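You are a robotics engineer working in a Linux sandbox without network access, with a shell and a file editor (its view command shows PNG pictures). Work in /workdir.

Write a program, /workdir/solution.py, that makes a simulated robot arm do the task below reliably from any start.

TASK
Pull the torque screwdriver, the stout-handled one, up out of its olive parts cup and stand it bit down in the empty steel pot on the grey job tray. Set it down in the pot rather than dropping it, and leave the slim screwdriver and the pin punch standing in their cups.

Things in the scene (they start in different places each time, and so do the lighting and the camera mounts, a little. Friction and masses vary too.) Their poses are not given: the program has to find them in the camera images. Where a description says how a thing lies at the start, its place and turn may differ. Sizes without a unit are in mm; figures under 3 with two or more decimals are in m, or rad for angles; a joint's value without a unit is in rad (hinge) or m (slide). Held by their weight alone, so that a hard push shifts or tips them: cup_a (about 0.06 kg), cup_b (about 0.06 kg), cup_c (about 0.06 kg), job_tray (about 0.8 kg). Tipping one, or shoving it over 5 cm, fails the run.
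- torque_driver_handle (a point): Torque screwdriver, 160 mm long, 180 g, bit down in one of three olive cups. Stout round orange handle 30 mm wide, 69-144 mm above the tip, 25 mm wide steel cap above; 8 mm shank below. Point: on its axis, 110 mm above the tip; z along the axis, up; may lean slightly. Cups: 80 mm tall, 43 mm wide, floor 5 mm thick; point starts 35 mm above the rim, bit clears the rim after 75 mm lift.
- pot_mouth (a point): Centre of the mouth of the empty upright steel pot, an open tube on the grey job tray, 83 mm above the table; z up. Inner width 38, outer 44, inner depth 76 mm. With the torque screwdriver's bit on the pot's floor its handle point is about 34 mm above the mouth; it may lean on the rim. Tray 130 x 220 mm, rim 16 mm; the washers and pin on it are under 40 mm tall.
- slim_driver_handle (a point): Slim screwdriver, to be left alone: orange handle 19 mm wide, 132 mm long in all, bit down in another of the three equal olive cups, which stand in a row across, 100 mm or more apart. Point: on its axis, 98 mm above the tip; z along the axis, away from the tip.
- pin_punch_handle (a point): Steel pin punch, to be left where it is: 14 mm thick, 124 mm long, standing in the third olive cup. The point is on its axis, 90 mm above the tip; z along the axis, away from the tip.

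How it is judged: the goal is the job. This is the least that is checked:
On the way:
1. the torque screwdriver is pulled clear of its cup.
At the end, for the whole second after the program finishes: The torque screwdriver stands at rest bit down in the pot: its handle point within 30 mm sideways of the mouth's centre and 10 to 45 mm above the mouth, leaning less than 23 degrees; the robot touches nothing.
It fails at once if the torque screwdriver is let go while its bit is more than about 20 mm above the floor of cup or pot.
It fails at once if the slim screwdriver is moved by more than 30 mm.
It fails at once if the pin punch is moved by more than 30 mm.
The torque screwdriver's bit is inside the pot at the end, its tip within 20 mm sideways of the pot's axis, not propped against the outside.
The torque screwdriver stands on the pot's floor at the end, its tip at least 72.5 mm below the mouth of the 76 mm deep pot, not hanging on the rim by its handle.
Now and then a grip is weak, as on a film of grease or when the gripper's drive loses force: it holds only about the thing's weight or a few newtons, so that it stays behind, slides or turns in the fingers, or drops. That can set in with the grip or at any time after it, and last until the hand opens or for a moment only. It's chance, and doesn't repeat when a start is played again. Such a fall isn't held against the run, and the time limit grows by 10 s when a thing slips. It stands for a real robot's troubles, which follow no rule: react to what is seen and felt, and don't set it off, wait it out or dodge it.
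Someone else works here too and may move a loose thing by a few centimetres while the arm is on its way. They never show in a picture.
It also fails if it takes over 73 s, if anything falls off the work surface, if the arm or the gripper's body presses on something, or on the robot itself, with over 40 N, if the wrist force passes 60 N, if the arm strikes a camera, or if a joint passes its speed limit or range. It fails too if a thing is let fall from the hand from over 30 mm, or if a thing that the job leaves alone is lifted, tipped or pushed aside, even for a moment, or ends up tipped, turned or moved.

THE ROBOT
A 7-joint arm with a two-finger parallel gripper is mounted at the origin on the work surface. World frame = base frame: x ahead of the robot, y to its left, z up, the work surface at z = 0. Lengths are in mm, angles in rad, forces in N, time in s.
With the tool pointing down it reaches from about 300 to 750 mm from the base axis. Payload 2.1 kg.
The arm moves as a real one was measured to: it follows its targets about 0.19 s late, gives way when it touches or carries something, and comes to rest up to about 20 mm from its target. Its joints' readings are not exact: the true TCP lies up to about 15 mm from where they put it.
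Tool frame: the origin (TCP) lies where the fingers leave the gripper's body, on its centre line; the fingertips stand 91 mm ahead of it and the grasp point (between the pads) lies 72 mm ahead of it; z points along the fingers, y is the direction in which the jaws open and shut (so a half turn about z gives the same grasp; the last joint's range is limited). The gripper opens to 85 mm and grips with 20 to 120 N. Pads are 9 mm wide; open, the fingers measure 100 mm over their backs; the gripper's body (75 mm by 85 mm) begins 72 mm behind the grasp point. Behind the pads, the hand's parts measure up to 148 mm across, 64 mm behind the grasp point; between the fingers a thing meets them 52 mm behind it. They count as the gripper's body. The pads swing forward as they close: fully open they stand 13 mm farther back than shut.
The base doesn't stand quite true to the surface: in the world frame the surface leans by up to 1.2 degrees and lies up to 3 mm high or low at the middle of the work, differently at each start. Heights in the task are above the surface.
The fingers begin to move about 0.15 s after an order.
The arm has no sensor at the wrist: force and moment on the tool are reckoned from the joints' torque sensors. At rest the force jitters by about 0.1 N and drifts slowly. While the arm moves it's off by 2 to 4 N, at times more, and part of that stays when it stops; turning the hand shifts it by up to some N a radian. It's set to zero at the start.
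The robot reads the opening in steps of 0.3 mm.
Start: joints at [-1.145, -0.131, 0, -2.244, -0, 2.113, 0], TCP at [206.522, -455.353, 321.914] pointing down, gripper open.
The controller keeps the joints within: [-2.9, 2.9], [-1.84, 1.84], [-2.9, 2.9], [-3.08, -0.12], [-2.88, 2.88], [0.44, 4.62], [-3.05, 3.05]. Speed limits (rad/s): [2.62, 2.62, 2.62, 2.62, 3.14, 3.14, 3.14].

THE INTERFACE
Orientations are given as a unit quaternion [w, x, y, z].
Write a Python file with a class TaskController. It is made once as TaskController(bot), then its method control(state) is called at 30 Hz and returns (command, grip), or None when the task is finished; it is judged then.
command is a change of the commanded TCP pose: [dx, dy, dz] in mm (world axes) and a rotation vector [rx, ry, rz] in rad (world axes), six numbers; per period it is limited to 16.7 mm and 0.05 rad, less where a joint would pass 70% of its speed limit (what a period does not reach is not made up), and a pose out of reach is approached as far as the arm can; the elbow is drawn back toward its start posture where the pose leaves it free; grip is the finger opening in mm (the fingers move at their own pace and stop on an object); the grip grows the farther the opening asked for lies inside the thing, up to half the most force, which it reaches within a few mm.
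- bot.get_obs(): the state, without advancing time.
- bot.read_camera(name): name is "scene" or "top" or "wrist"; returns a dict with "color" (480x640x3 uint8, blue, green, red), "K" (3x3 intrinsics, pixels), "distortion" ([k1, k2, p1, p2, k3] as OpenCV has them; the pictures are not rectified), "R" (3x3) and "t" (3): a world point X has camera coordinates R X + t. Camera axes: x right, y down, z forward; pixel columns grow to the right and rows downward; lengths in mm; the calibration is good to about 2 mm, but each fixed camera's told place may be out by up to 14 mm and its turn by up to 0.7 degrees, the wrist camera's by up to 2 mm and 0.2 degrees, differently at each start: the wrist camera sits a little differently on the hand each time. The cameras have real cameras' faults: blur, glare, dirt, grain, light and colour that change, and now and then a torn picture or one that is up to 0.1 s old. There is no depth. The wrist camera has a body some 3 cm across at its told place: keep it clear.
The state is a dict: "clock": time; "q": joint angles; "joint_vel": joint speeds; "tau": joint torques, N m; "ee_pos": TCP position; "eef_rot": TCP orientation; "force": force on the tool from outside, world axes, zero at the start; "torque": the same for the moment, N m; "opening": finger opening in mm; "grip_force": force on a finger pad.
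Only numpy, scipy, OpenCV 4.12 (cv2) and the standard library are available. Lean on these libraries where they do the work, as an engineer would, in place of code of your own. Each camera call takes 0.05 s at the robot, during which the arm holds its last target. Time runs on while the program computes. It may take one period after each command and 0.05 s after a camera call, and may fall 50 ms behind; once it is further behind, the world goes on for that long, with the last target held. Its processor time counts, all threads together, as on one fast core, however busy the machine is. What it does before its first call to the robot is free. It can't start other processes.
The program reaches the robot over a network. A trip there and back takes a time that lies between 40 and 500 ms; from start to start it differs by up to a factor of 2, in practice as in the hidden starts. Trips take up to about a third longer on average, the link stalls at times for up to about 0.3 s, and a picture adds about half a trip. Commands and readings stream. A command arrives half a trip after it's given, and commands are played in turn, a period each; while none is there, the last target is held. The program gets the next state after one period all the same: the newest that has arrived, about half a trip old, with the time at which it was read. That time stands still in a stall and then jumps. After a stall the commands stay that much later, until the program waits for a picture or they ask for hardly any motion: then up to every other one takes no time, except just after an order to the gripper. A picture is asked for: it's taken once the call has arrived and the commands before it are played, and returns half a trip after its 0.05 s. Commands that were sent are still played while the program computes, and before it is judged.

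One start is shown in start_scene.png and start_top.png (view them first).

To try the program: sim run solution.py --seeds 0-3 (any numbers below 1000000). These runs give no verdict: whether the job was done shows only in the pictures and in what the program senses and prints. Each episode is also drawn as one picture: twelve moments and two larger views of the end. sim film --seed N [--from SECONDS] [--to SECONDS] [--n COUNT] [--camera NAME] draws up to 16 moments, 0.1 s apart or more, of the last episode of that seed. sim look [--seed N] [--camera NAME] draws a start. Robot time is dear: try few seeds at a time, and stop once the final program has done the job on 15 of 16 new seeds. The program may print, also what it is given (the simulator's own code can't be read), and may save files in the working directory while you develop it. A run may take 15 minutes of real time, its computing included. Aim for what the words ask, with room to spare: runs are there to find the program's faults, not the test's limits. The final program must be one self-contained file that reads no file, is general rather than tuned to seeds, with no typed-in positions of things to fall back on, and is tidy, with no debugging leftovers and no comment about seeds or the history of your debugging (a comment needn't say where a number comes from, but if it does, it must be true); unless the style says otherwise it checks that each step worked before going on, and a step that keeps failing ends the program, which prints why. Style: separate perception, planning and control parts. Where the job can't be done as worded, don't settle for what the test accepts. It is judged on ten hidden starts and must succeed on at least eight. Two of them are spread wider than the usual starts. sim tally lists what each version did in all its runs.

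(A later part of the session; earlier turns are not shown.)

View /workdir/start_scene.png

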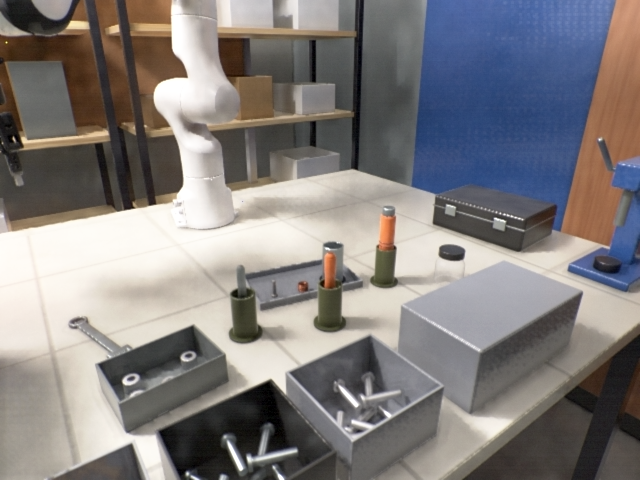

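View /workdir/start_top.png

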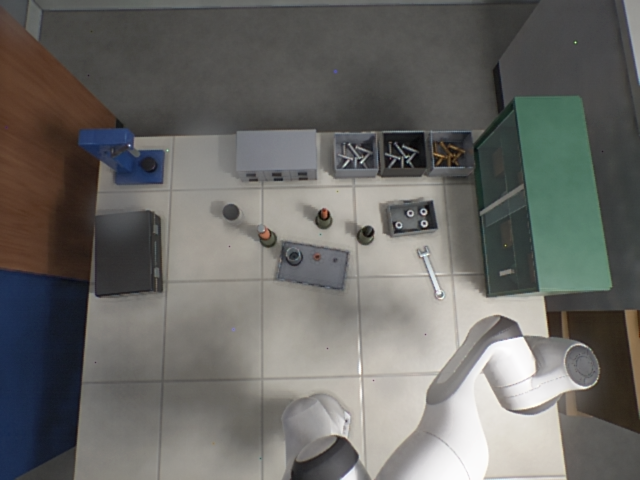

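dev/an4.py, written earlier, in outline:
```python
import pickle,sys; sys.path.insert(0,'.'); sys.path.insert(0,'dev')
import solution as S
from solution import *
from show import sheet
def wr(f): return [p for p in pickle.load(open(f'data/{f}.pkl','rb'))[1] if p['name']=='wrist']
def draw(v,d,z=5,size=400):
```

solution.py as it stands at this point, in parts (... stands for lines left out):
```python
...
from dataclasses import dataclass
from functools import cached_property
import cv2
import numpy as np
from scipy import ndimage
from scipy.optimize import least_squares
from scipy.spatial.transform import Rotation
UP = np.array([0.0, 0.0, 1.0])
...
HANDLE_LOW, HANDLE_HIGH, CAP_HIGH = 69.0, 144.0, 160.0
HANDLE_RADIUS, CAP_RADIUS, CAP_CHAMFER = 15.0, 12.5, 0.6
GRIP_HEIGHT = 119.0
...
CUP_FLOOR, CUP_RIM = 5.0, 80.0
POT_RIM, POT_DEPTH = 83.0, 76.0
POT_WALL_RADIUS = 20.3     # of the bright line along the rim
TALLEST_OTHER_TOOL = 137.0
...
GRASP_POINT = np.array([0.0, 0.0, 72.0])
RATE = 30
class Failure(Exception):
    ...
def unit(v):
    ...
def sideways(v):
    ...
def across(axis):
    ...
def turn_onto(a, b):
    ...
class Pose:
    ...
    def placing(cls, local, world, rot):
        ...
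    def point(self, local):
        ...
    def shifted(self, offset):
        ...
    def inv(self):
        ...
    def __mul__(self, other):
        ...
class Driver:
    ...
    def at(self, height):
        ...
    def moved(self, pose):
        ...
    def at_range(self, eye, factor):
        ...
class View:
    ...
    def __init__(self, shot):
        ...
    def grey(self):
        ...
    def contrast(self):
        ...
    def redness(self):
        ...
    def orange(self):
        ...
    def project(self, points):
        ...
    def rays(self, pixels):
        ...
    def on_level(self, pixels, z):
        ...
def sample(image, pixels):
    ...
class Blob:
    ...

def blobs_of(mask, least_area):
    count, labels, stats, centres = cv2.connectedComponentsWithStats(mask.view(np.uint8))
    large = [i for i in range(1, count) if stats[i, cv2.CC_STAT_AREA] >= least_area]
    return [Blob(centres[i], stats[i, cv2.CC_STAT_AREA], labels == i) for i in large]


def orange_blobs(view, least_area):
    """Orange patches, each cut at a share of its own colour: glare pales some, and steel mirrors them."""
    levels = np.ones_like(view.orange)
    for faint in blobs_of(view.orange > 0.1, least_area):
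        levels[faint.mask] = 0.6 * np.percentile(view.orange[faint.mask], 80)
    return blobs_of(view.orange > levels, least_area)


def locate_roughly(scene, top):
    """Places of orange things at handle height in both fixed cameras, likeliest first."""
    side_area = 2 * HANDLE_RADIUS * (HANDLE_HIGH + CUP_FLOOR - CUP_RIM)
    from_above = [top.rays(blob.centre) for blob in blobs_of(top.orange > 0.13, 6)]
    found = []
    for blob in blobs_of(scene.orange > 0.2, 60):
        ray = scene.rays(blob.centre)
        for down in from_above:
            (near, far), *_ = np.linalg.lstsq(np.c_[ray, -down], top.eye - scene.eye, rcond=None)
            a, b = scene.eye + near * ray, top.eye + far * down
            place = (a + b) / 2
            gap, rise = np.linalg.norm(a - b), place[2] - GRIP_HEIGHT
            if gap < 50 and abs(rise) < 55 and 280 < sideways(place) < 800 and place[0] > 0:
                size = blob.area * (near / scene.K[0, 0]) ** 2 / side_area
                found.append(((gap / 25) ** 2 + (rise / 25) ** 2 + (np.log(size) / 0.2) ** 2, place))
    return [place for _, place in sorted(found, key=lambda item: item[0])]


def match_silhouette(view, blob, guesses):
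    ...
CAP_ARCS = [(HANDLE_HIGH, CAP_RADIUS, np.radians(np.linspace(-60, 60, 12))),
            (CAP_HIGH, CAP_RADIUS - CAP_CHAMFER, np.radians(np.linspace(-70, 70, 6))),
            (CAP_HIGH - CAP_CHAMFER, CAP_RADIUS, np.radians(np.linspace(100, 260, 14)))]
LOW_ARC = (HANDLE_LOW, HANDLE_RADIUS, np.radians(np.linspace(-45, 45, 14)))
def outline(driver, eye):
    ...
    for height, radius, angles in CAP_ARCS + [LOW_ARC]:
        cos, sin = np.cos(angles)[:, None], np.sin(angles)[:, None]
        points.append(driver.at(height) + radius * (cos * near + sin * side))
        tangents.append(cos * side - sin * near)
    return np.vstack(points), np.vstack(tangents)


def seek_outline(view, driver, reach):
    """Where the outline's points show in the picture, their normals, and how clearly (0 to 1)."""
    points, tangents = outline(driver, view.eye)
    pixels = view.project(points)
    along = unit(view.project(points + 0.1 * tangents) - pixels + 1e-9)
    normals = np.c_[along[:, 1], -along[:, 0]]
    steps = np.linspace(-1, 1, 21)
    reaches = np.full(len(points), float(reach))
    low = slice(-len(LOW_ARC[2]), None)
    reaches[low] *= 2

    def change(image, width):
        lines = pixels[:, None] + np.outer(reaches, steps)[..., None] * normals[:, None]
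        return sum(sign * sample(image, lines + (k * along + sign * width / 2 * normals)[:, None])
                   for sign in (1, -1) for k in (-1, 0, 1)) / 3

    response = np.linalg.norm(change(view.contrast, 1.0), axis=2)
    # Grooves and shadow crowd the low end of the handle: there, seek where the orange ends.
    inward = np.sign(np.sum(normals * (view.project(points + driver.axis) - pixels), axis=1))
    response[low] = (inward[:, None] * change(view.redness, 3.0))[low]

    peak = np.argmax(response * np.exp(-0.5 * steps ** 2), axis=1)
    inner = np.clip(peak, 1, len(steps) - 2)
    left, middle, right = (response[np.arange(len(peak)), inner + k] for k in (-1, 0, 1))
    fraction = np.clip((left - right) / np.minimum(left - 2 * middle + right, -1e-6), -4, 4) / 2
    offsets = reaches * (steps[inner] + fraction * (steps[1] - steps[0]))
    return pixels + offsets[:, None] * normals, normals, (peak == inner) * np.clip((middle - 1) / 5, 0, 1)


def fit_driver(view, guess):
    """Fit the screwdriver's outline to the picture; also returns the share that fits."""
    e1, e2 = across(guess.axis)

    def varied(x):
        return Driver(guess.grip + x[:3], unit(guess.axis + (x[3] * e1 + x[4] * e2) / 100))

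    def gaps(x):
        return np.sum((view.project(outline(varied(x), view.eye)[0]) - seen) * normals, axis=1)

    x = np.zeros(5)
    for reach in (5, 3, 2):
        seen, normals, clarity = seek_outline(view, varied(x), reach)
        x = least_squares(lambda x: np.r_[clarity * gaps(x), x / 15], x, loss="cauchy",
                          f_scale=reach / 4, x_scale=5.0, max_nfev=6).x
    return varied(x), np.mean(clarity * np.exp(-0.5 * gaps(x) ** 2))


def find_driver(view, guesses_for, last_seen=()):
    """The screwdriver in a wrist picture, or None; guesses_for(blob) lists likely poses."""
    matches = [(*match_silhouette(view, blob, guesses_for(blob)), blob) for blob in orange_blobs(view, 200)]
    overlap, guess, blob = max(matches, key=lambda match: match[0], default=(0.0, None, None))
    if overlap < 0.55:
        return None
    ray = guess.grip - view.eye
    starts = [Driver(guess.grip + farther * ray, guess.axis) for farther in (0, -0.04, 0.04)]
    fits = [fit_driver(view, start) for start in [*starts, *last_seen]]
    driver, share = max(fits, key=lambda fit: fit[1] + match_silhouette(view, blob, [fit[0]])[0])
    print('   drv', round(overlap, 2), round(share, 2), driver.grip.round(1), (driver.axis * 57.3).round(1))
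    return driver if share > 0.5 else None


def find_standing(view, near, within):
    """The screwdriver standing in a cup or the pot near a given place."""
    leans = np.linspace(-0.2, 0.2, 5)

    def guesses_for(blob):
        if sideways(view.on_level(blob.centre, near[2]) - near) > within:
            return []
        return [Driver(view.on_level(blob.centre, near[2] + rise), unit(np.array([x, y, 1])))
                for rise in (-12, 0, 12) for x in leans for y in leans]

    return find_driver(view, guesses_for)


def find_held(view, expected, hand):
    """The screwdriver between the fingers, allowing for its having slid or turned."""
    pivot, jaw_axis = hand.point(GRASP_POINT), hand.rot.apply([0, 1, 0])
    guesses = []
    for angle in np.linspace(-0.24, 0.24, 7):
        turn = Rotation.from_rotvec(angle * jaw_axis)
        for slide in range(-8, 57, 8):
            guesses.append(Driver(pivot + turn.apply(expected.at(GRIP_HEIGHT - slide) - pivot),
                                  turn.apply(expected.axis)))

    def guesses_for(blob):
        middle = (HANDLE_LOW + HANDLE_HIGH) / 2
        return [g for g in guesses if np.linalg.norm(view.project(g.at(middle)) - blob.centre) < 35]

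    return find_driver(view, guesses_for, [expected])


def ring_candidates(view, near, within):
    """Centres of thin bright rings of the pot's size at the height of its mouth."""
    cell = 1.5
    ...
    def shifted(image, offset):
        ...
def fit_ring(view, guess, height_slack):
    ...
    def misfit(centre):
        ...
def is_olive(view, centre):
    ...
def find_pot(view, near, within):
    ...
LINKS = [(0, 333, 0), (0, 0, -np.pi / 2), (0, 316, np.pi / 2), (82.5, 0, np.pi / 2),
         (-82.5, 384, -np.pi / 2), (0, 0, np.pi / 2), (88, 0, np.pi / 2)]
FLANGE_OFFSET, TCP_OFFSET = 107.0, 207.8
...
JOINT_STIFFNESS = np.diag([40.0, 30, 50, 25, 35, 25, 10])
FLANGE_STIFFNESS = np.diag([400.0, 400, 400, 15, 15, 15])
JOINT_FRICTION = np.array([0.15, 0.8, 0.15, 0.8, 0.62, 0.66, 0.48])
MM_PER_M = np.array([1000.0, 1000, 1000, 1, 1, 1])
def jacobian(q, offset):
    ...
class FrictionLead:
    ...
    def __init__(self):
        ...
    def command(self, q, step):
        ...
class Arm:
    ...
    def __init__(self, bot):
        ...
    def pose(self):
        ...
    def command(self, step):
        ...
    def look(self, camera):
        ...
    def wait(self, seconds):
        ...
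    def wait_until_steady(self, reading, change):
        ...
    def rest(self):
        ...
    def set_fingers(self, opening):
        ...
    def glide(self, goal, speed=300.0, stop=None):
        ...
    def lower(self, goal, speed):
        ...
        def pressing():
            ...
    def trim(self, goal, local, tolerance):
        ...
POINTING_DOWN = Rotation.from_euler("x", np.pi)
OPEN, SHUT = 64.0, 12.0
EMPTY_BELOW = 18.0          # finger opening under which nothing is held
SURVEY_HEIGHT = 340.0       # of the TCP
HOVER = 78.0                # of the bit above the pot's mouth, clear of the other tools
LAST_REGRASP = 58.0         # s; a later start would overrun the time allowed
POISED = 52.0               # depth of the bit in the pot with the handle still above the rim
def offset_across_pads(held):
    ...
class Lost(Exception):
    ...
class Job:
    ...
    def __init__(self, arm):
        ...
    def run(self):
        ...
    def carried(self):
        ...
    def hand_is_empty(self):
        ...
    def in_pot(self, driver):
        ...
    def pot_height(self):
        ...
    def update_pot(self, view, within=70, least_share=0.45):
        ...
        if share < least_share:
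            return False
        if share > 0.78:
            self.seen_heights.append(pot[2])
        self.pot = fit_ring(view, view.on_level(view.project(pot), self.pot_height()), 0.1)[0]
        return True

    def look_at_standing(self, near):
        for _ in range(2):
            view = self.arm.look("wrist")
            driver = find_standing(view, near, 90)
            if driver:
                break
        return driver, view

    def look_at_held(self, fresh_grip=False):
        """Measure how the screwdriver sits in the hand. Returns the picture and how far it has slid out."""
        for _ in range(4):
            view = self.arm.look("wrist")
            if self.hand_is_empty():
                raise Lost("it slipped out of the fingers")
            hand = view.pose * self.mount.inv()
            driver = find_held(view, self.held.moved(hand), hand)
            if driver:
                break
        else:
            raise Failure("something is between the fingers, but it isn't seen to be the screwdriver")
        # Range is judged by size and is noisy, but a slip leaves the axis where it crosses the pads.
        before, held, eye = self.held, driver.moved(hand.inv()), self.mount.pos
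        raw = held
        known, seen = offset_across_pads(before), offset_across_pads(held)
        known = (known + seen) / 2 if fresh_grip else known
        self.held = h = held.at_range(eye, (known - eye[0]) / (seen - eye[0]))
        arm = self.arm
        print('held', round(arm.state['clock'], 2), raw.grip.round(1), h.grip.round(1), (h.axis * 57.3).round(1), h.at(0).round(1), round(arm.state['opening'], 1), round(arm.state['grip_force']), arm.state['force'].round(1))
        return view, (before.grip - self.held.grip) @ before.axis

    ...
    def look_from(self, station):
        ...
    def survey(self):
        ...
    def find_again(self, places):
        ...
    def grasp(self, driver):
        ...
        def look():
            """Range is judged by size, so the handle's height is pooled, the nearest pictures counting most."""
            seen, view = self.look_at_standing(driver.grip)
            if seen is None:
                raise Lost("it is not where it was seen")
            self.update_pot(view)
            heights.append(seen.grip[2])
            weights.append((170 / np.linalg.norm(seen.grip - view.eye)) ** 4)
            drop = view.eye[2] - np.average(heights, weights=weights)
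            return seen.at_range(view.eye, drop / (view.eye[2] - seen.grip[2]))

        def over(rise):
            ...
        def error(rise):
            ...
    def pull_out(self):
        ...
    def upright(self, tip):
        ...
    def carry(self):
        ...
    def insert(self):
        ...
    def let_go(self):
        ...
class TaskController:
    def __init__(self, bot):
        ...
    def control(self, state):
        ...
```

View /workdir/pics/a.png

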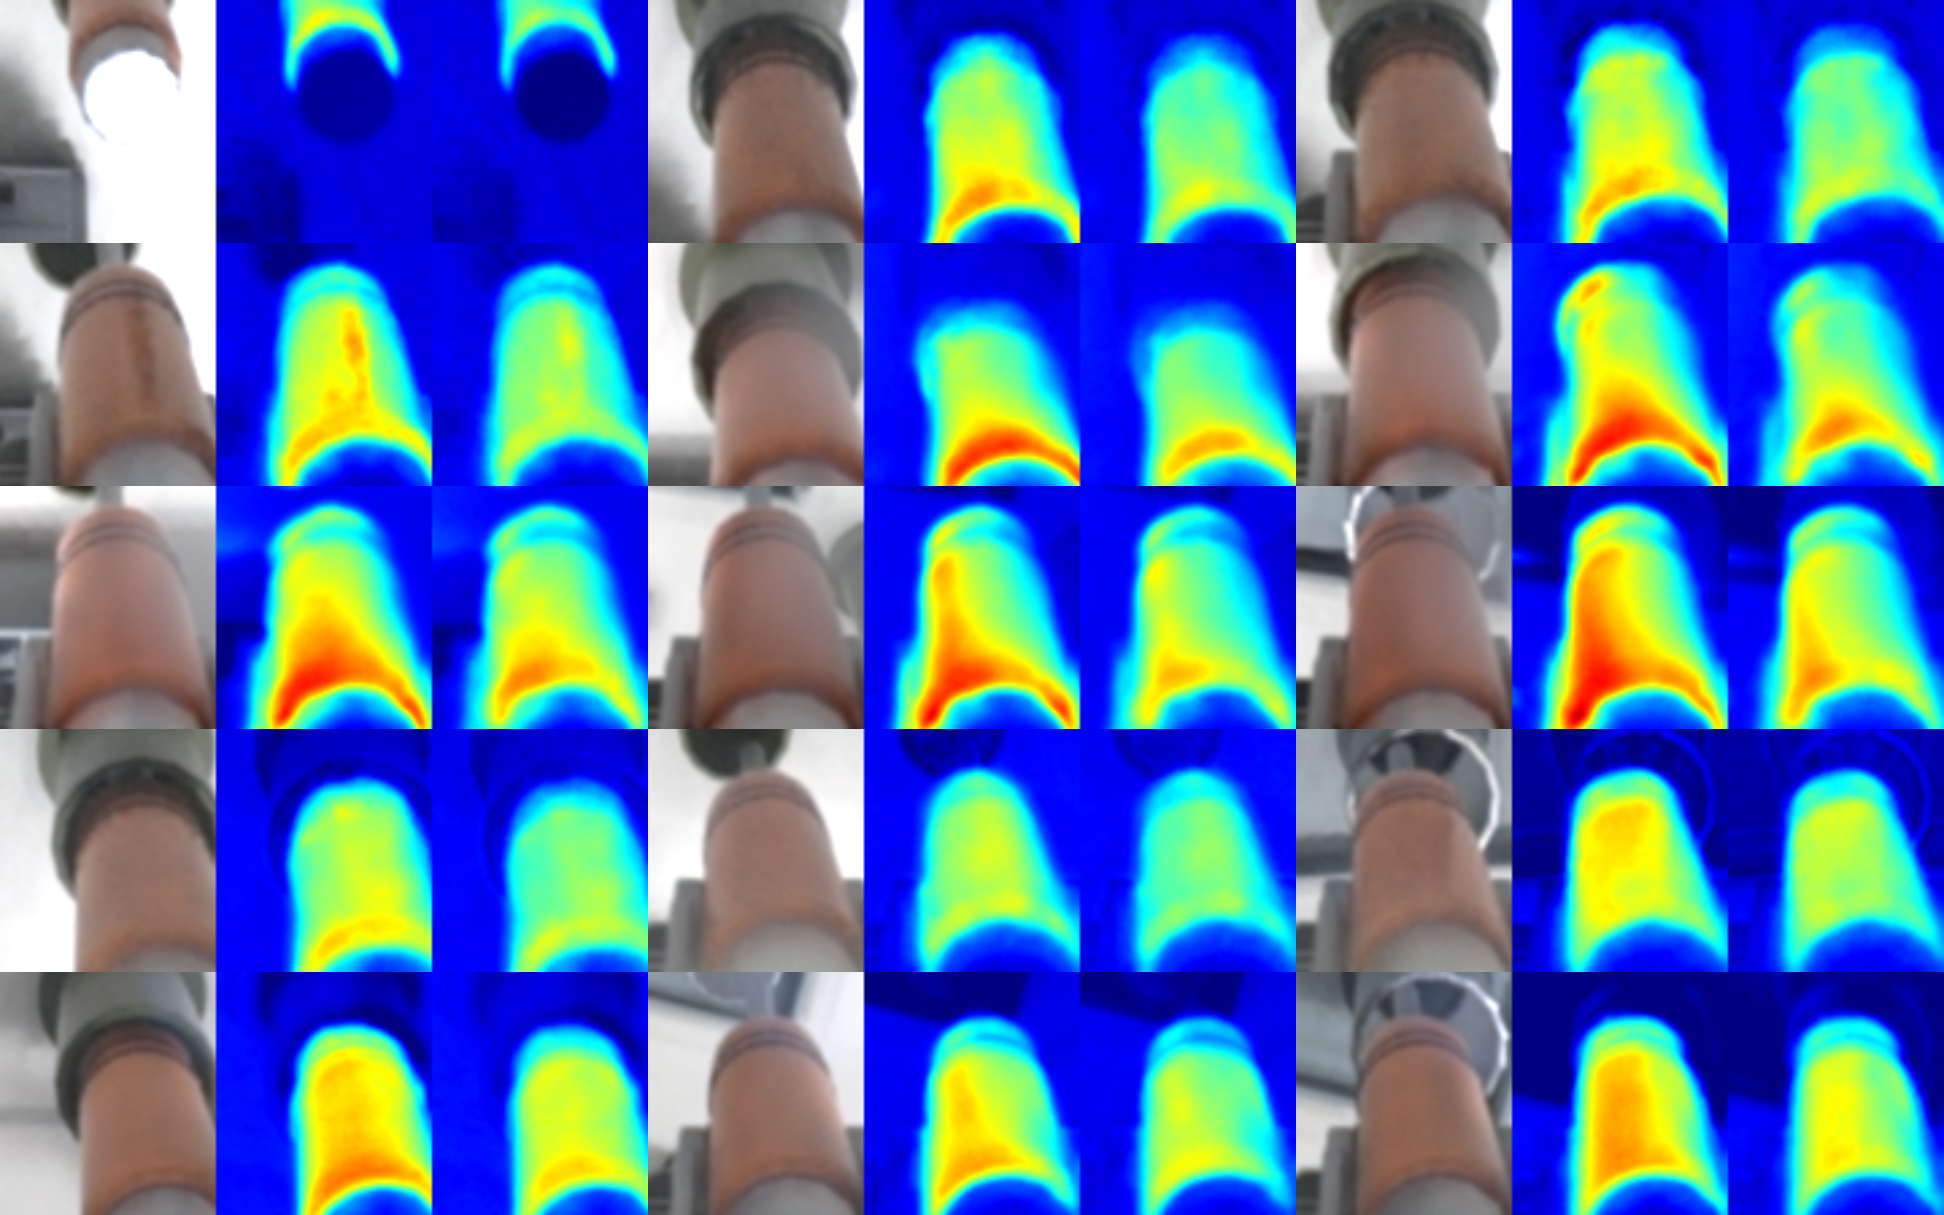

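```bash
cd /workdir; python3 - <<'E'
s=open('solution.py').read()
def rep(a,b):
    global s
    assert s.count(a)==1,a
    s=s.replace(a,b)
rep("def seek_outline(view, driver, reach):","def seek_outline(view, driver, reach, coarse=False):")
rep("    reaches[low] *= 2\n","    reaches[low] *= 3 if coarse else 1.25\n")
rep('''    # Grooves and shadow crowd the low end of the handle: there, seek where the orange ends.
''','''    # Grooves and shadow crowd the low end of the handle: there, seek where the last of the orange ends.
    colour = 200 * np.minimum(view.orange, 0.13) if coarse else view.redness
''')
rep("change(view.redness, 3.0)","change(colour, 3.0)")
rep('''    for reach in (5, 3, 2):
        seen, normals, clarity = seek_outline(view, varied(x), reach)''','''    for reach, coarse in ((5, True), (3, True), (2, False)):
        seen, normals, clarity = seek_outline(view, varied(x), reach, coarse)''')
rep("    if overlap < 0.55:\n        return None","    if overlap < 0.55:\n        return None")
rep('''    return find_driver(view, guesses_for)
''','''    driver = find_driver(view, guesses_for)
    plausible = driver and abs(driver.grip[2] - near[2]) < 28 and driver.axis[2] > 0.96
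    return driver if plausible else None
''')
rep("return driver if share > 0.5 else None","return driver if share > 0.5 and share + overlap > 1.22 else None")
rep('''        known = (known + seen) / 2 if fresh_grip else known
        self.held = h = held.at_range(eye, (known - eye[0]) / (seen - eye[0]))''','''        if fresh_grip or np.linalg.norm(held.grip - before.grip) > 15:
            known = (known + seen) / 2
        self.held = h = held.at_range(eye, np.clip((known - eye[0]) / (seen - eye[0]), 0.95, 1.05))''')
open('solution.py','w').write(s)
E
cat > dev/reg2.py <<'E'
import sys,glob,time; sys.path.insert(0,'dev')
from an4 import *
from multiprocessing import Pool
cv2.setNumThreads(1)
last=[None]
S.print=lambda *a: last.__setitem__(0,a)
def job(f):
  o=f+'\n'; L=[]
  for i,p in enumerate(wr(f)):
    v=View(p); st=p['st']; hand=Pose(st['ee_pos'],Rotation.from_quat(np.roll(st['eef_rot'],-1))); last[0]=None
    held=st['opening']<40
    d=find_held(v,Driver(GRASP_POINT,-UP).moved(hand),hand) if held else find_standing(v,np.r_[st['ee_pos'][:2],124],300)
    if d is None: L.append(f'{i}:NONE{last[0][1:3] if last[0] else ""}'); continue
    h=d.moved(hand.inv())
    L.append(f'{i}:'+('H(%.0f %.0f %.0f)'%(h.at(0)[0],h.at(69)[0],h.grip[2]) if held else 'S(%.0f %.0f %.0f)'%(d.axis[0]*57,d.axis[1]*57,d.grip[2]))+'%d/%d'%(last[0][1]*100,last[0][2]*100))
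  return f+' '+' '.join(L)
with Pool(4) as P: print('\n'.join(P.map(job,[f[5:-4] for f in sorted(glob.glob(sys.argv[1]))])))
E
python3 dev/reg2.py 'data/[b-z]*_?????.pkl' | sed 's/np.float64//g'
```

```text
b_26848 0:S(-1 -0 121)78/88 1:S(-1 -0 121)83/83 2:S(-1 -0 127)84/83 3:H(0 1 75)89/81 4:H(0 0 74)83/84 5:H(-0 -0 74)87/82 6:H(-0 -0 74)85/82 7:H(-0 -0 74)86/81 8:H(1 0 74)85/80 9:S(-4 -0 133)87/82
b_27586 0:S(-0 1 119)79/89 1:S(-0 1 119)71/85 2:S(-1 0 124)77/83 3:H(9 6 87)74/75 4:H(9 5 86)74/77 5:H(6 3 84)78/75 6:H(8 4 84)79/78 7:H(7 4 86)79/77 8:H(9 5 84)80/78 9:S(-2 -7 119)79/86 10:S(-2 -6 115)77/80 11:S(-3 -6 125)82/73 12:S(-3 -7 126)83/79 13:H(-0 0 74)82/77 14:H(-0 0 74)83/82 15:S(-3 3 118)75/75 16:S(-4 2 117)71/82
b_30476 0:S(0 1 126)79/95 1:S(1 1 125)79/94 2:S(1 1 123)89/88 3:H(3 1 69)83/89 4:H(1 -1 68)81/85 5:H(0 -1 69)82/90 6:H(1 -1 69)82/92 7:NONE 8:S(-8 -2 130)69/93 9:S(-8 -2 130)78/87 10:H(5 2 87)83/87 11:H(2 0 87)81/93 12:S(1 -2 128)70/90 13:S(0 -2 126)69/87 14:S(0 -2 129)80/91 15:S(0 -2 130)86/91 16:H(0 0 72)83/92 17:H(-0 -0 72)86/94
c_25768 0:S(2 1 113)75/89 1:S(1 2 126)76/89 2:S(1 2 118)72/87 3:S(0 1 128)84/88 4:S(0 1 128)82/87 5:H(2 0 69)85/86 6:H(1 -1 69)82/84 7:H(1 -1 69)84/87 8:H(1 -1 69)84/90 9:S(-7 -3 130)73/92
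c_29162 0:S(-1 -0 123)76/80 1:S(-1 -0 120)92/71 2:S(-1 0 131)90/67 3:S(-1 0 127)81/66 4:H(1 1 76)85/65 5:H(-1 -1 71)87/76 6:H(-0 -1 72)86/74 7:H(-1 -2 71)86/77 8:H(0 -1 72)84/75 9:S(-8 3 132)75/72
c_29412 0:S(-0 -1 128)81/91 1:S(-0 -1 128)82/93 2:S(-1 -1 131)91/87 3:H(1 0 73)85/87 4:H(0 -0 73)85/88 5:H(-1 -1 74)88/87 6:H(-0 -1 74)87/90 7:S(-4 2 129)79/92
c_29800 0:S(0 1 124)80/92 1:S(0 1 124)78/79 2:S(1 0 130)89/85 3:H(1 0 73)88/87 4:H(-1 -1 71)87/83 5:H(-3 -1 72)87/86 6:H(-2 -1 73)89/86 7:S(-6 -4 134)79/91
c_30357 0:S(0 1 122)79/90 1:S(2 -1 115)79/91 2:NONE((0.59), (0.64)) 3:S(2 0 121)85/85 4:S(-1 0 125)70/91 5:S(0 1 123)83/92 6:S(0 1 124)84/93 7:S(1 1 123)90/83 8:H(0 -1 71)80/89 9:H(-2 -2 71)85/90 10:H(-2 -2 71)85/89 11:H(-1 -2 71)83/85 12:S(2 -4 124)87/93
c_32282 0:S(1 0 126)81/94 1:S(1 0 128)80/95 2:S(0 0 130)90/89 3:H(1 1 72)82/89 4:H(1 -0 73)81/88 5:H(-0 -1 73)82/93 6:H(-0 -0 73)82/93 7:S(1 0 128)83/93
d_25629 0:S(-1 0 123)86/88 1:S(-0 1 120)75/90 2:S(0 2 123)80/84 3:H(3 1 69)86/85 4:H(1 0 69)85/85 5:H(1 1 70)86/87 6:H(2 1 70)86/88 7:S(-6 -1 124)79/88
d_27215 0:S(-1 1 123)77/92 1:S(-1 1 125)76/89 2:S(-2 1 128)83/85 3:H(-1 -1 71)81/80 4:H(-2 -2 72)81/86 5:H(-2 -2 72)82/89 6:H(-2 -2 72)81/85 7:S(-1 -4 128)81/92
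d_27237 0:S(1 0 120)82/90 1:S(1 3 114)80/86 2:S(2 0 122)82/90 3:S(1 0 126)89/81 4:H(2 -0 69)83/79 5:H(1 -1 68)85/81 6:H(-0 -1 71)87/79 7:H(0 -1 71)84/81 8:S(-3 -1 124)75/92
d_27692 0:S(-0 1 121)77/93 1:S(-2 -0 126)68/87 2:S(-3 0 125)78/83 3:S(-1 1 129)90/89 4:H(-1 -2 71)85/84 5:H(-2 -3 69)88/84 6:H(-2 -3 72)88/84 7:H(-2 -3 71)87/91 8:S(-3 3 127)77/91
d_28604 0:S(-0 0 128)75/89 1:S(1 1 124)78/88 2:S(-0 0 129)89/90 3:H(3 0 68)79/85 4:H(3 -0 70)81/86 5:H(1 -1 70)81/91 6:H(1 -1 70)82/90 7:H(1 -1 70)81/92 8:H(2 -0 70)81/89 9:H(1 -1 70)81/91 10:H(2 -1 70)79/90 11:H(1 -1 70)81/92 12:H(2 -1 70)81/90
d_30257 0:S(-1 2 113)75/87 1:S(-1 1 120)75/82 2:S(-1 2 130)81/74 3:H(-0 -2 70)80/79 4:H(-1 -2 71)80/72 5:H(-2 -3 70)83/79 6:H(-1 -3 70)84/78 7:S(-6 0 124)76/81
d_30261 0:S(0 1 119)74/85 1:S(0 2 122)75/83 2:S(-0 2 128)85/82 3:H(0 -1 66)76/82 4:H(-1 -2 65)76/84 5:H(-1 -2 66)78/86 6:H(-1 -2 65)78/84 7:S(-6 2 123)77/84
d_31663 0:S(0 0 116)75/86 1:S(-0 1 121)72/80 2:NONE((0.73), (0.48)) 3:H(-13 -8 65)76/78 4:H(-15 -9 65)69/81 5:H(-15 -9 66)71/78 6:H(-15 -9 66)77/80 7:S(-0 -0 126)76/90
e_28604 0:S(-0 0 128)75/89 1:S(1 0 123)77/90 2:S(-0 0 129)87/90 3:H(0 -1 72)82/92 4:H(4 1 71)79/83 5:H(3 1 72)81/87 6:H(1 -0 72)81/90 7:H(2 1 72)82/88 8:S(1 -7 124)80/88
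e_30257 0:S(-1 2 113)75/87 1:S(-1 2 123)71/79 2:S(-2 1 131)80/77 3:H(-1 -1 69)84/82 4:H(-1 -1 78)81/81 5:H(-1 -1 70)81/75 6:H(-1 -2 67)83/84 7:H(-1 -2 67)83/82 8:S(-3 -1 124)78/78
e_31663 0:S(0 0 116)75/86 1:S(1 1 114)71/82 2:NONE((0.75), (0.48)) 3:H(-14 -9 67)73/74 4:H(-12 -7 68)77/82 5:H(-13 -8 68)72/76 6:H(-13 -8 70)75/82 7:H(-13 -8 69)77/80 8:S(-6 2 123)80/86
s1_28093 0:S(-1 1 130)76/89 1:S(-1 1 129)75/92 2:S(-1 0 130)84/82 3:H(-1 -2 71)85/87 4:H(-1 -3 98)74/84 5:S(-6 2 131)80/83 6:S(-6 2 130)81/86 7:S(-6 3 130)87/74 8:H(0 0 74)88/80 9:H(-0 0 74)83/86 10:H(-1 -0 74)82/87 11:H(-2 -1 74)83/91 12:H(-2 -1 74)86/90 13:S(-1 -3 128)80/92
s2_32173 0:S(-1 2 129)80/92 1:S(-0 -1 122)85/89 2:S(0 2 125)83/88 3:S(-0 2 127)86/82 4:H(1 -1 71)86/91 5:NONE 6:S(-1 2 128)80/92 7:S(1 3 123)82/87 8:S(-1 2 129)86/85 9:H(0 -1 71)84/91 10:H(2 0 70)83/87 11:H(1 -1 70)80/88 12:H(1 -0 73)80/84 13:H(2 -0 71)80/86 14:S(1 -2 127)82/92
s3_31386 0:S(3 2 113)74/83 1:NONE 2:S(2 2 117)75/83 3:S(3 1 122)81/73 4:H(3 2 73)85/80 5:H(6 3 71)87/82 6:H(4 3 74)88/75 7:H(8 -1 99)66/68 8:H(5 -1 106)69/76 9:S(-13 3 120)68/74
s4_26358 0:S(-1 0 111)71/77 1:S(-3 1 114)78/72 2:S(1 1 119)76/72 3:H(-12 -7 71)84/71 4:H(-10 -6 72)82/70 5:NONE 6:NONE((0.66), (0.6)) 7:NONE 8:NONE 9:NONE 10:NONE 11:NONE((0.64), (0.55)) 12:NONE 13:NONE 14:NONE 15:NONE 16:NONE((0.62), (0.54)) 17:NONE 18:NONE 19:NONE 20:NONE 21:NONE((0.61), (0.52)) 22:NONE 23:NONE 24:NONE 25:NONE 26:NONE((0.62), (0.53))
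```

```bash
cd /workdir; cat > dev/an13.py <<'E'
import sys; sys.path.insert(0,'dev')
from an4 import *
out=[]
fd=S.fit_driver
def spy(v,g):
    r=fd(v,g); print(g.grip,g.axis*57.3,'->',r[0].grip,r[0].axis*57.3,round(r[1],2)); out.append(draw(v,r[0],4)); return r
S.fit_driver=spy
for f,i in (('d_31663',2),('e_31663',2),('c_29162',2)):
    p=wr(f)[i]; v=View(p); find_standing(v,np.r_[p['st']['ee_pos'][:2],124],90)
    b=max(orange_blobs(v,200),key=lambda b:-abs(b.centre-[335,285]).sum())
    out.append(cv2.resize(cv2.cvtColor(b.mask[210:360,285:385].astype(np.uint8)*255,cv2.COLOR_GRAY2BGR),None,fx=4,fy=4))
sheet(out,'pics/a.png',4)
E
python3 dev/an13.py
```

View /workdir/pics/a.png

```text
[ 717.84 -120.76  116.56] [ 0.    5.7  57.02] -> [ 713.23 -120.46  121.01] [ 0.15  3.53 57.19] 0.48
[ 714.16 -121.27  122.81] [ 0.    5.7  57.02] -> [ 710.9  -120.38  126.85] [-0.36  3.74 57.18] 0.42
[ 721.51 -120.25  110.3 ] [ 0.    5.7  57.02] -> [ 713.83 -121.26  121.88] [-2.17  5.32 57.01] 0.42
[ 717.24 -120.61  116.37] [ 0.    5.7  57.02] -> [ 710.99 -120.5   124.06] [ 0.17  2.69 57.24] 0.46
[ 713.72 -121.11  122.69] [ 0.    5.7  57.02] -> [ 711.36 -120.42  124.35] [ 0.33  3.41 57.2 ] 0.48
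[ 720.75 -120.11  110.04] [ 0.    5.7  57.02] -> [ 712.39 -120.45  121.69] [ 0.52  3.55 57.19] 0.45
[597.35 157.43 128.47] [ 0.   0.  57.3] -> [595.24 157.59 130.89] [-1.55 -0.04 57.28] 0.65
[593.94 156.83 134.29] [ 0.   0.  57.3] -> [592.66 156.69 137.48] [-1.94 -0.63 57.26] 0.71
[600.76 158.03 122.65] [ 0.   0.  57.3] -> [595.09 157.51 131.03] [-1.51  0.12 57.28] 0.67
```

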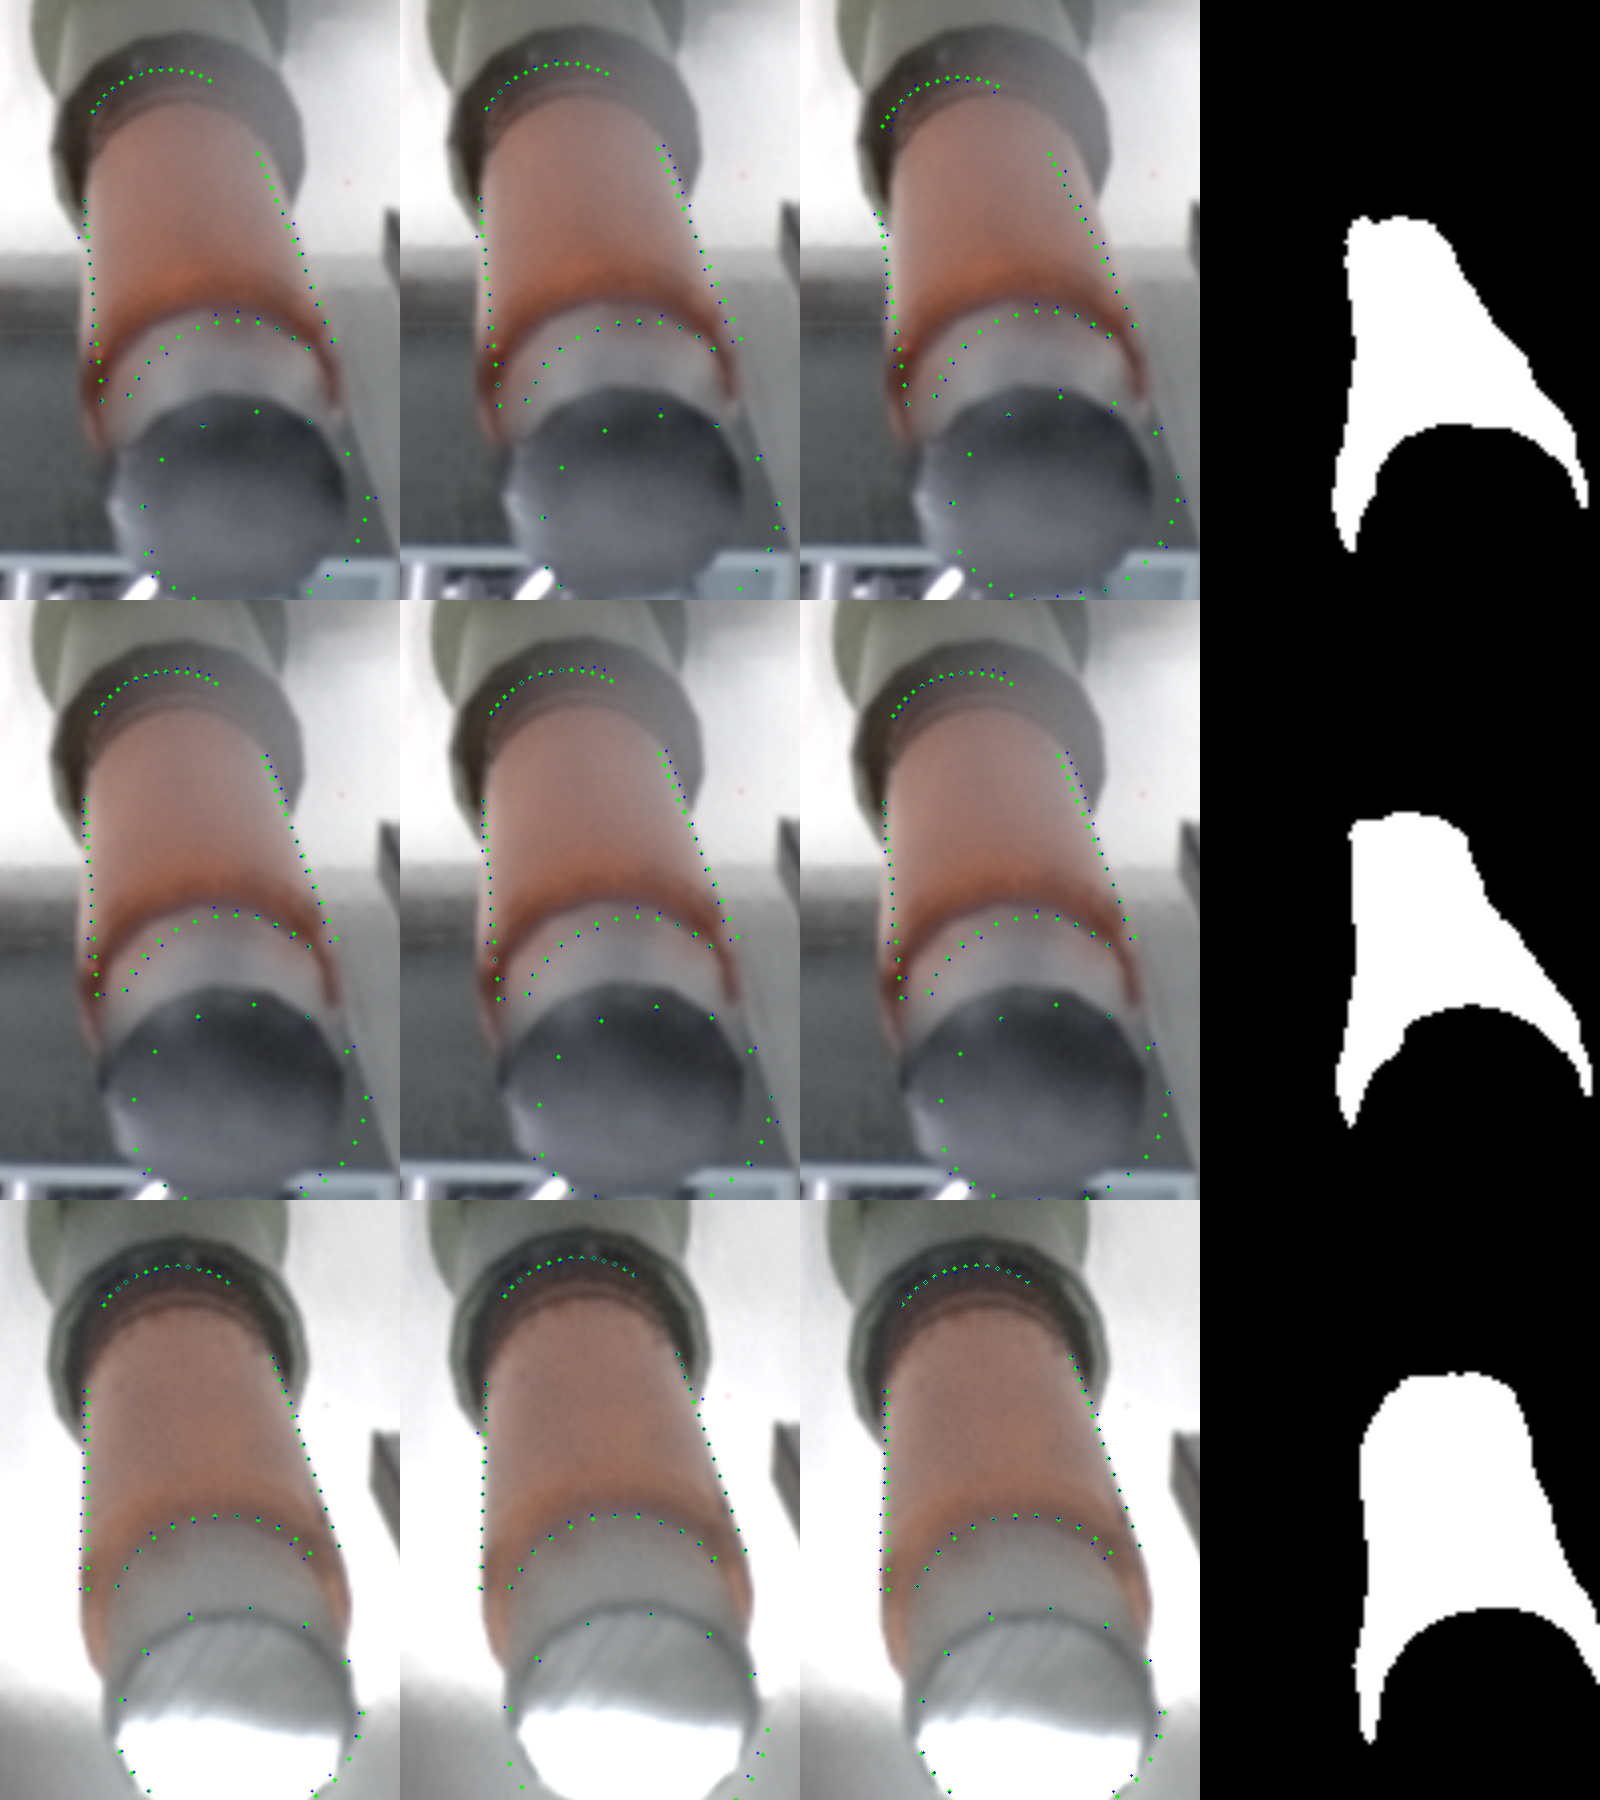

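```bash
cd /workdir; python3 - <<'E'
s=open('solution.py').read()
def rep(a,b):
    global s
    assert s.count(a)==1,a
    s=s.replace(a,b)
def between(a,b,new):
    global s
    i=s.index(a); j=s.index(b,i); s=s[:i]+new+s[j:]
between("def orange_blobs(","def locate_roughly",'''def orange_blobs(view, share):
    """Orange patches, each cut at a share of its own colour: glare pales some, and steel mirrors them."""
    levels = np.ones_like(view.orange)
    for faint in blobs_of(view.orange > 0.1, 200):
        levels[faint.mask] = share * np.percentile(view.orange[faint.mask], 80)
    return blobs_of(view.orange > levels, 200)


''')
between("def find_driver(","def find_held",'''def find_driver(view, guesses_for, last_seen):
    """The screwdriver in a wrist picture, or None; guesses_for(blob) lists likely poses."""
    matches = []
    for share in (0.6, 0.35):
        candidates = [(*match_silhouette(view, blob, guesses_for(blob)), blob) for blob in orange_blobs(view, share)]
        matches += sorted(candidates, key=lambda candidate: candidate[0])[-1:]
    matches = [match for match in matches if match[0] > 0.55]
    if not matches:
        return None

    def rated(start):
        driver, share = fit_driver(view, start)
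        return share, max(match_silhouette(view, blob, [driver])[0] for _, _, blob in matches), driver

    def merit(fit):
        return fit[0] + 0.5 * fit[1]

    starts = [guess for _, guess, _ in matches] + ([last_seen] if last_seen else [])
    best = max(map(rated, starts), key=merit)
    others = [rated(best[2].at_range(view.eye, factor)) for factor in (0.965, 1.035)]
    share, overlap, driver = max([best, *others], key=merit)
    print('   drv', round(overlap, 2), round(share, 2), driver.grip.round(1), (driver.axis * 57.3).round(1))
    return driver if min(share, overlap) > 0.5 and share + overlap > 1.25 else None


def find_standing(view, near, within, last_seen=None):
    """The screwdriver standing in a cup or the pot near a given place."""
    leans = np.linspace(-0.2, 0.2, 5)

    def guesses_for(blob):
        if sideways(view.on_level(blob.centre, near[2]) - near) > within:
            return []
        return [Driver(view.on_level(blob.centre, near[2] + rise), unit(np.array([x, y, 1])))
                for rise in (-6, 6, 18) for x in leans for y in leans]

    driver = find_driver(view, guesses_for, last_seen)
    plausible = driver and abs(driver.grip[2] - near[2]) < 28 and driver.axis[2] > 0.95
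    return driver if plausible else None


''')
rep("guesses_for, [expected])","guesses_for, expected)")
rep("def look_at_standing(self, near):","def look_at_standing(self, near, last_seen=None):")
rep("find_standing(view, near, 90)","find_standing(view, near, 90, last_seen)")
rep("self.look_at_standing(driver.grip)","self.look_at_standing(driver.grip, driver)")
open('solution.py','w').write(s)
E
python3 dev/reg2.py 'data/[b-z]*_?????.pkl' | sed 's/np.float64//g'
```

```text
b_26848 0:S(-1 -0 123)85/88 1:S(-2 -0 125)84/83 2:S(-1 -0 127)89/83 3:H(0 1 76)89/80 4:H(0 0 74)81/85 5:H(-0 0 74)83/83 6:H(-0 -0 74)82/81 7:H(-0 0 74)83/83 8:H(1 1 74)81/80 9:S(-4 -0 132)80/83
b_27586 0:S(-0 1 119)81/90 1:S(-0 1 119)80/85 2:S(-1 0 124)81/83 3:H(10 5 85)76/76 4:H(9 5 85)74/76 5:H(7 3 83)77/75 6:H(7 4 83)80/78 7:H(7 3 83)80/79 8:H(9 5 84)81/77 9:S(-3 -6 125)69/90 10:S(-1 -6 115)86/79 11:S(-3 -6 125)85/74 12:S(-3 -7 126)86/79 13:H(-0 1 75)87/77 14:H(-0 0 74)80/82 15:S(-0 5 134)80/64 16:S(-1 3 143)79/64
b_30476 0:S(0 1 126)83/96 1:S(1 1 125)77/95 2:S(1 1 123)84/87 3:H(3 1 69)82/90 4:H(1 -1 69)82/85 5:H(0 -1 69)84/91 6:H(1 -1 69)83/92 7:S(-5 -2 145)71/74 8:S(-8 -2 131)75/93 9:S(-8 -2 130)86/87 10:H(5 2 87)79/88 11:H(2 0 87)80/93 12:S(1 -2 128)81/89 13:S(0 -2 127)74/89 14:S(0 -2 129)82/92 15:S(0 -2 130)89/91 16:H(0 0 72)85/92 17:H(-0 -0 72)86/94
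c_25768 0:S(2 1 113)83/89 1:S(1 2 118)80/89 2:S(1 1 118)80/89 3:S(0 1 128)88/90 4:S(0 1 128)88/89 5:H(2 0 69)85/85 6:H(1 -1 70)82/84 7:H(1 -1 69)79/88 8:H(1 -1 69)82/90 9:S(-7 -3 130)81/91
c_29162 0:S(-0 0 116)79/80 1:S(-1 -0 120)85/71 2:S(-2 0 132)91/68 3:S(-0 -0 128)82/68 4:H(1 1 75)82/66 5:H(-1 -1 71)83/76 6:H(-1 -2 71)81/79 7:H(-1 -2 71)84/76 8:H(0 -1 72)85/73 9:S(-8 3 132)82/73
c_29412 0:S(-0 -1 128)79/91 1:S(-0 -1 128)78/93 2:S(-1 -1 131)84/88 3:H(1 0 73)85/87 4:H(0 -0 73)85/88 5:H(-1 -1 74)89/88 6:H(-0 -1 73)86/90 7:S(-4 2 129)80/93
c_29800 0:S(0 1 124)85/92 1:S(1 0 125)83/83 2:S(1 1 130)91/86 3:H(1 0 73)90/87 4:H(-1 -1 71)88/82 5:H(-3 -1 72)89/86 6:H(-2 -1 73)89/86 7:S(-6 -4 134)79/91
c_30357 0:S(0 1 122)81/89 1:S(2 -1 115)87/91 2:NONE((0.66), (0.73)) 3:S(2 0 122)87/85 4:S(-1 0 127)67/92 5:S(0 1 123)81/93 6:S(0 1 125)82/93 7:S(0 1 126)89/86 8:H(0 -1 71)80/89 9:H(-2 -2 71)81/90 10:H(-1 -2 71)83/89 11:H(-1 -2 71)84/85 12:S(1 -4 125)86/93
c_32282 0:S(1 0 127)82/94 1:S(1 0 128)80/96 2:S(0 0 130)87/89 3:H(1 1 72)85/89 4:H(0 -0 72)82/87 5:H(-0 -1 73)85/93 6:H(-0 -0 73)85/93 7:S(1 0 129)84/94
d_25629 0:S(-1 0 123)86/88 1:S(-0 1 120)81/90 2:S(-1 1 126)86/90 3:H(3 1 68)86/86 4:H(1 -0 68)88/88 5:H(1 0 69)86/88 6:H(2 1 71)87/88 7:S(-6 -1 124)83/88
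d_27215 0:S(-1 1 123)78/89 1:S(-1 1 126)78/91 2:S(-2 1 128)83/86 3:H(-1 -1 71)78/80 4:H(-2 -2 72)81/87 5:H(-2 -2 72)78/89 6:H(-2 -2 72)78/86 7:S(-1 -4 127)87/92
d_27237 0:S(1 0 120)83/89 1:S(1 3 113)89/86 2:S(2 0 122)87/90 3:S(1 0 126)89/81 4:H(2 -0 69)83/81 5:H(1 -1 68)87/82 6:H(0 -2 68)85/83 7:H(1 -1 68)83/89 8:S(-3 -1 123)87/92
d_27692 0:S(-0 1 122)89/93 1:S(-2 -0 127)81/86 2:S(-3 0 125)89/84 3:S(-1 1 129)92/89 4:H(-1 -2 71)87/84 5:H(-2 -3 69)90/85 6:H(-2 -3 71)89/85 7:H(-2 -3 70)89/91 8:S(-3 3 128)88/91
d_28604 0:S(-0 0 128)78/89 1:S(0 1 127)80/91 2:S(-0 0 129)86/90 3:H(3 0 68)82/85 4:H(3 -0 69)79/86 5:H(1 -1 70)82/91 6:H(1 -1 70)80/90 7:H(1 -1 70)80/92 8:H(2 -0 70)80/90 9:H(1 -1 70)80/91 10:H(2 -1 70)81/89 11:H(1 -1 70)80/92 12:H(2 -1 70)80/90
d_30257 0:S(-1 1 113)88/86 1:S(-1 1 121)88/82 2:S(-2 2 132)88/78 3:H(-0 -3 67)84/80 4:H(-1 -3 70)88/73 5:H(-2 -3 70)86/79 6:H(-1 -3 67)83/85 7:S(-6 0 125)88/81
d_30261 0:S(-0 1 119)83/86 1:S(-0 2 124)81/83 2:S(-0 2 128)88/82 3:H(0 -2 65)81/83 4:H(-1 -2 65)81/84 5:H(-1 -3 66)81/86 6:H(-1 -3 65)82/84 7:S(-6 2 124)83/85
d_31663 0:S(4 -0 131)68/67 1:S(-0 1 121)69/81 2:S(-1 0 125)79/68 3:H(-13 -8 65)81/79 4:H(-15 -9 65)78/81 5:H(-14 -10 65)80/80 6:H(-15 -9 66)81/80 7:S(-0 -0 126)86/90
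e_28604 0:S(-0 0 128)78/89 1:S(0 0 126)78/92 2:S(-0 0 129)86/90 3:H(0 -1 72)81/92 4:H(4 1 71)79/83 5:H(3 1 72)81/88 6:H(1 -0 72)81/91 7:H(2 0 72)80/88 8:S(1 -7 124)85/87
e_30257 0:S(-1 1 113)88/86 1:S(-1 2 123)86/80 2:S(-2 2 131)87/79 3:H(-1 -1 69)86/82 4:H(-1 -1 77)83/82 5:H(-1 -1 70)86/75 6:H(-1 -2 67)85/84 7:H(-1 -2 67)85/82 8:S(-3 -1 122)86/79
e_31663 0:S(4 -0 131)68/67 1:S(1 1 118)76/82 2:S(-1 0 125)76/65 3:H(-13 -9 67)78/75 4:H(-12 -7 68)78/82 5:H(-13 -8 68)77/77 6:H(-13 -8 70)79/82 7:H(-13 -8 69)78/80 8:S(-6 2 123)85/86
s1_28093 0:S(-1 1 130)81/91 1:S(-1 1 127)75/90 2:S(-1 0 130)85/83 3:H(-1 -2 71)81/86 4:H(-1 -3 98)77/86 5:S(-6 2 131)81/85 6:S(-6 2 131)79/86 7:S(-6 2 130)86/76 8:H(0 0 74)82/80 9:H(-0 0 74)83/87 10:H(-1 -0 74)87/87 11:H(-2 -1 74)83/91 12:H(-2 -1 74)83/90 13:S(-1 -3 129)87/92
s2_32173 0:S(-1 2 128)79/92 1:S(-2 1 130)86/92 2:S(-0 2 125)81/89 3:S(-1 2 129)85/85 4:H(1 -1 72)82/91 5:H(-5 -1 178)82/77 6:S(-1 2 128)83/92 7:S(-1 2 128)79/90 8:S(-1 2 131)85/87 9:H(0 -1 71)83/90 10:H(2 0 70)84/87 11:H(1 -1 70)80/88 12:H(1 -0 73)80/84 13:H(2 -0 71)80/86 14:S(1 -2 127)86/92
s3_31386 0:S(3 2 113)83/83 1:NONE 2:S(2 2 115)82/84 3:S(3 1 123)89/73 4:H(3 2 73)85/78 5:H(6 3 71)84/83 6:H(4 3 74)84/74 7:H(8 -1 100)76/71 8:H(6 0 108)75/68 9:S(-13 3 120)81/75
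s4_26358 0:S(-2 0 111)80/77 1:S(-3 1 115)82/71 2:S(1 1 119)82/72 3:H(-12 -7 71)82/71 4:H(-10 -6 71)84/70 5:NONE 6:NONE((0.61), (0.62)) 7:NONE 8:NONE 9:NONE 10:NONE 11:NONE((0.64), (0.61)) 12:NONE 13:NONE 14:NONE 15:NONE 16:NONE((0.65), (0.61)) 17:NONE 18:NONE 19:NONE 20:NONE 21:NONE((0.61), (0.59)) 22:NONE 23:NONE 24:NONE 25:NONE 26:NONE((0.59), (0.59))
```

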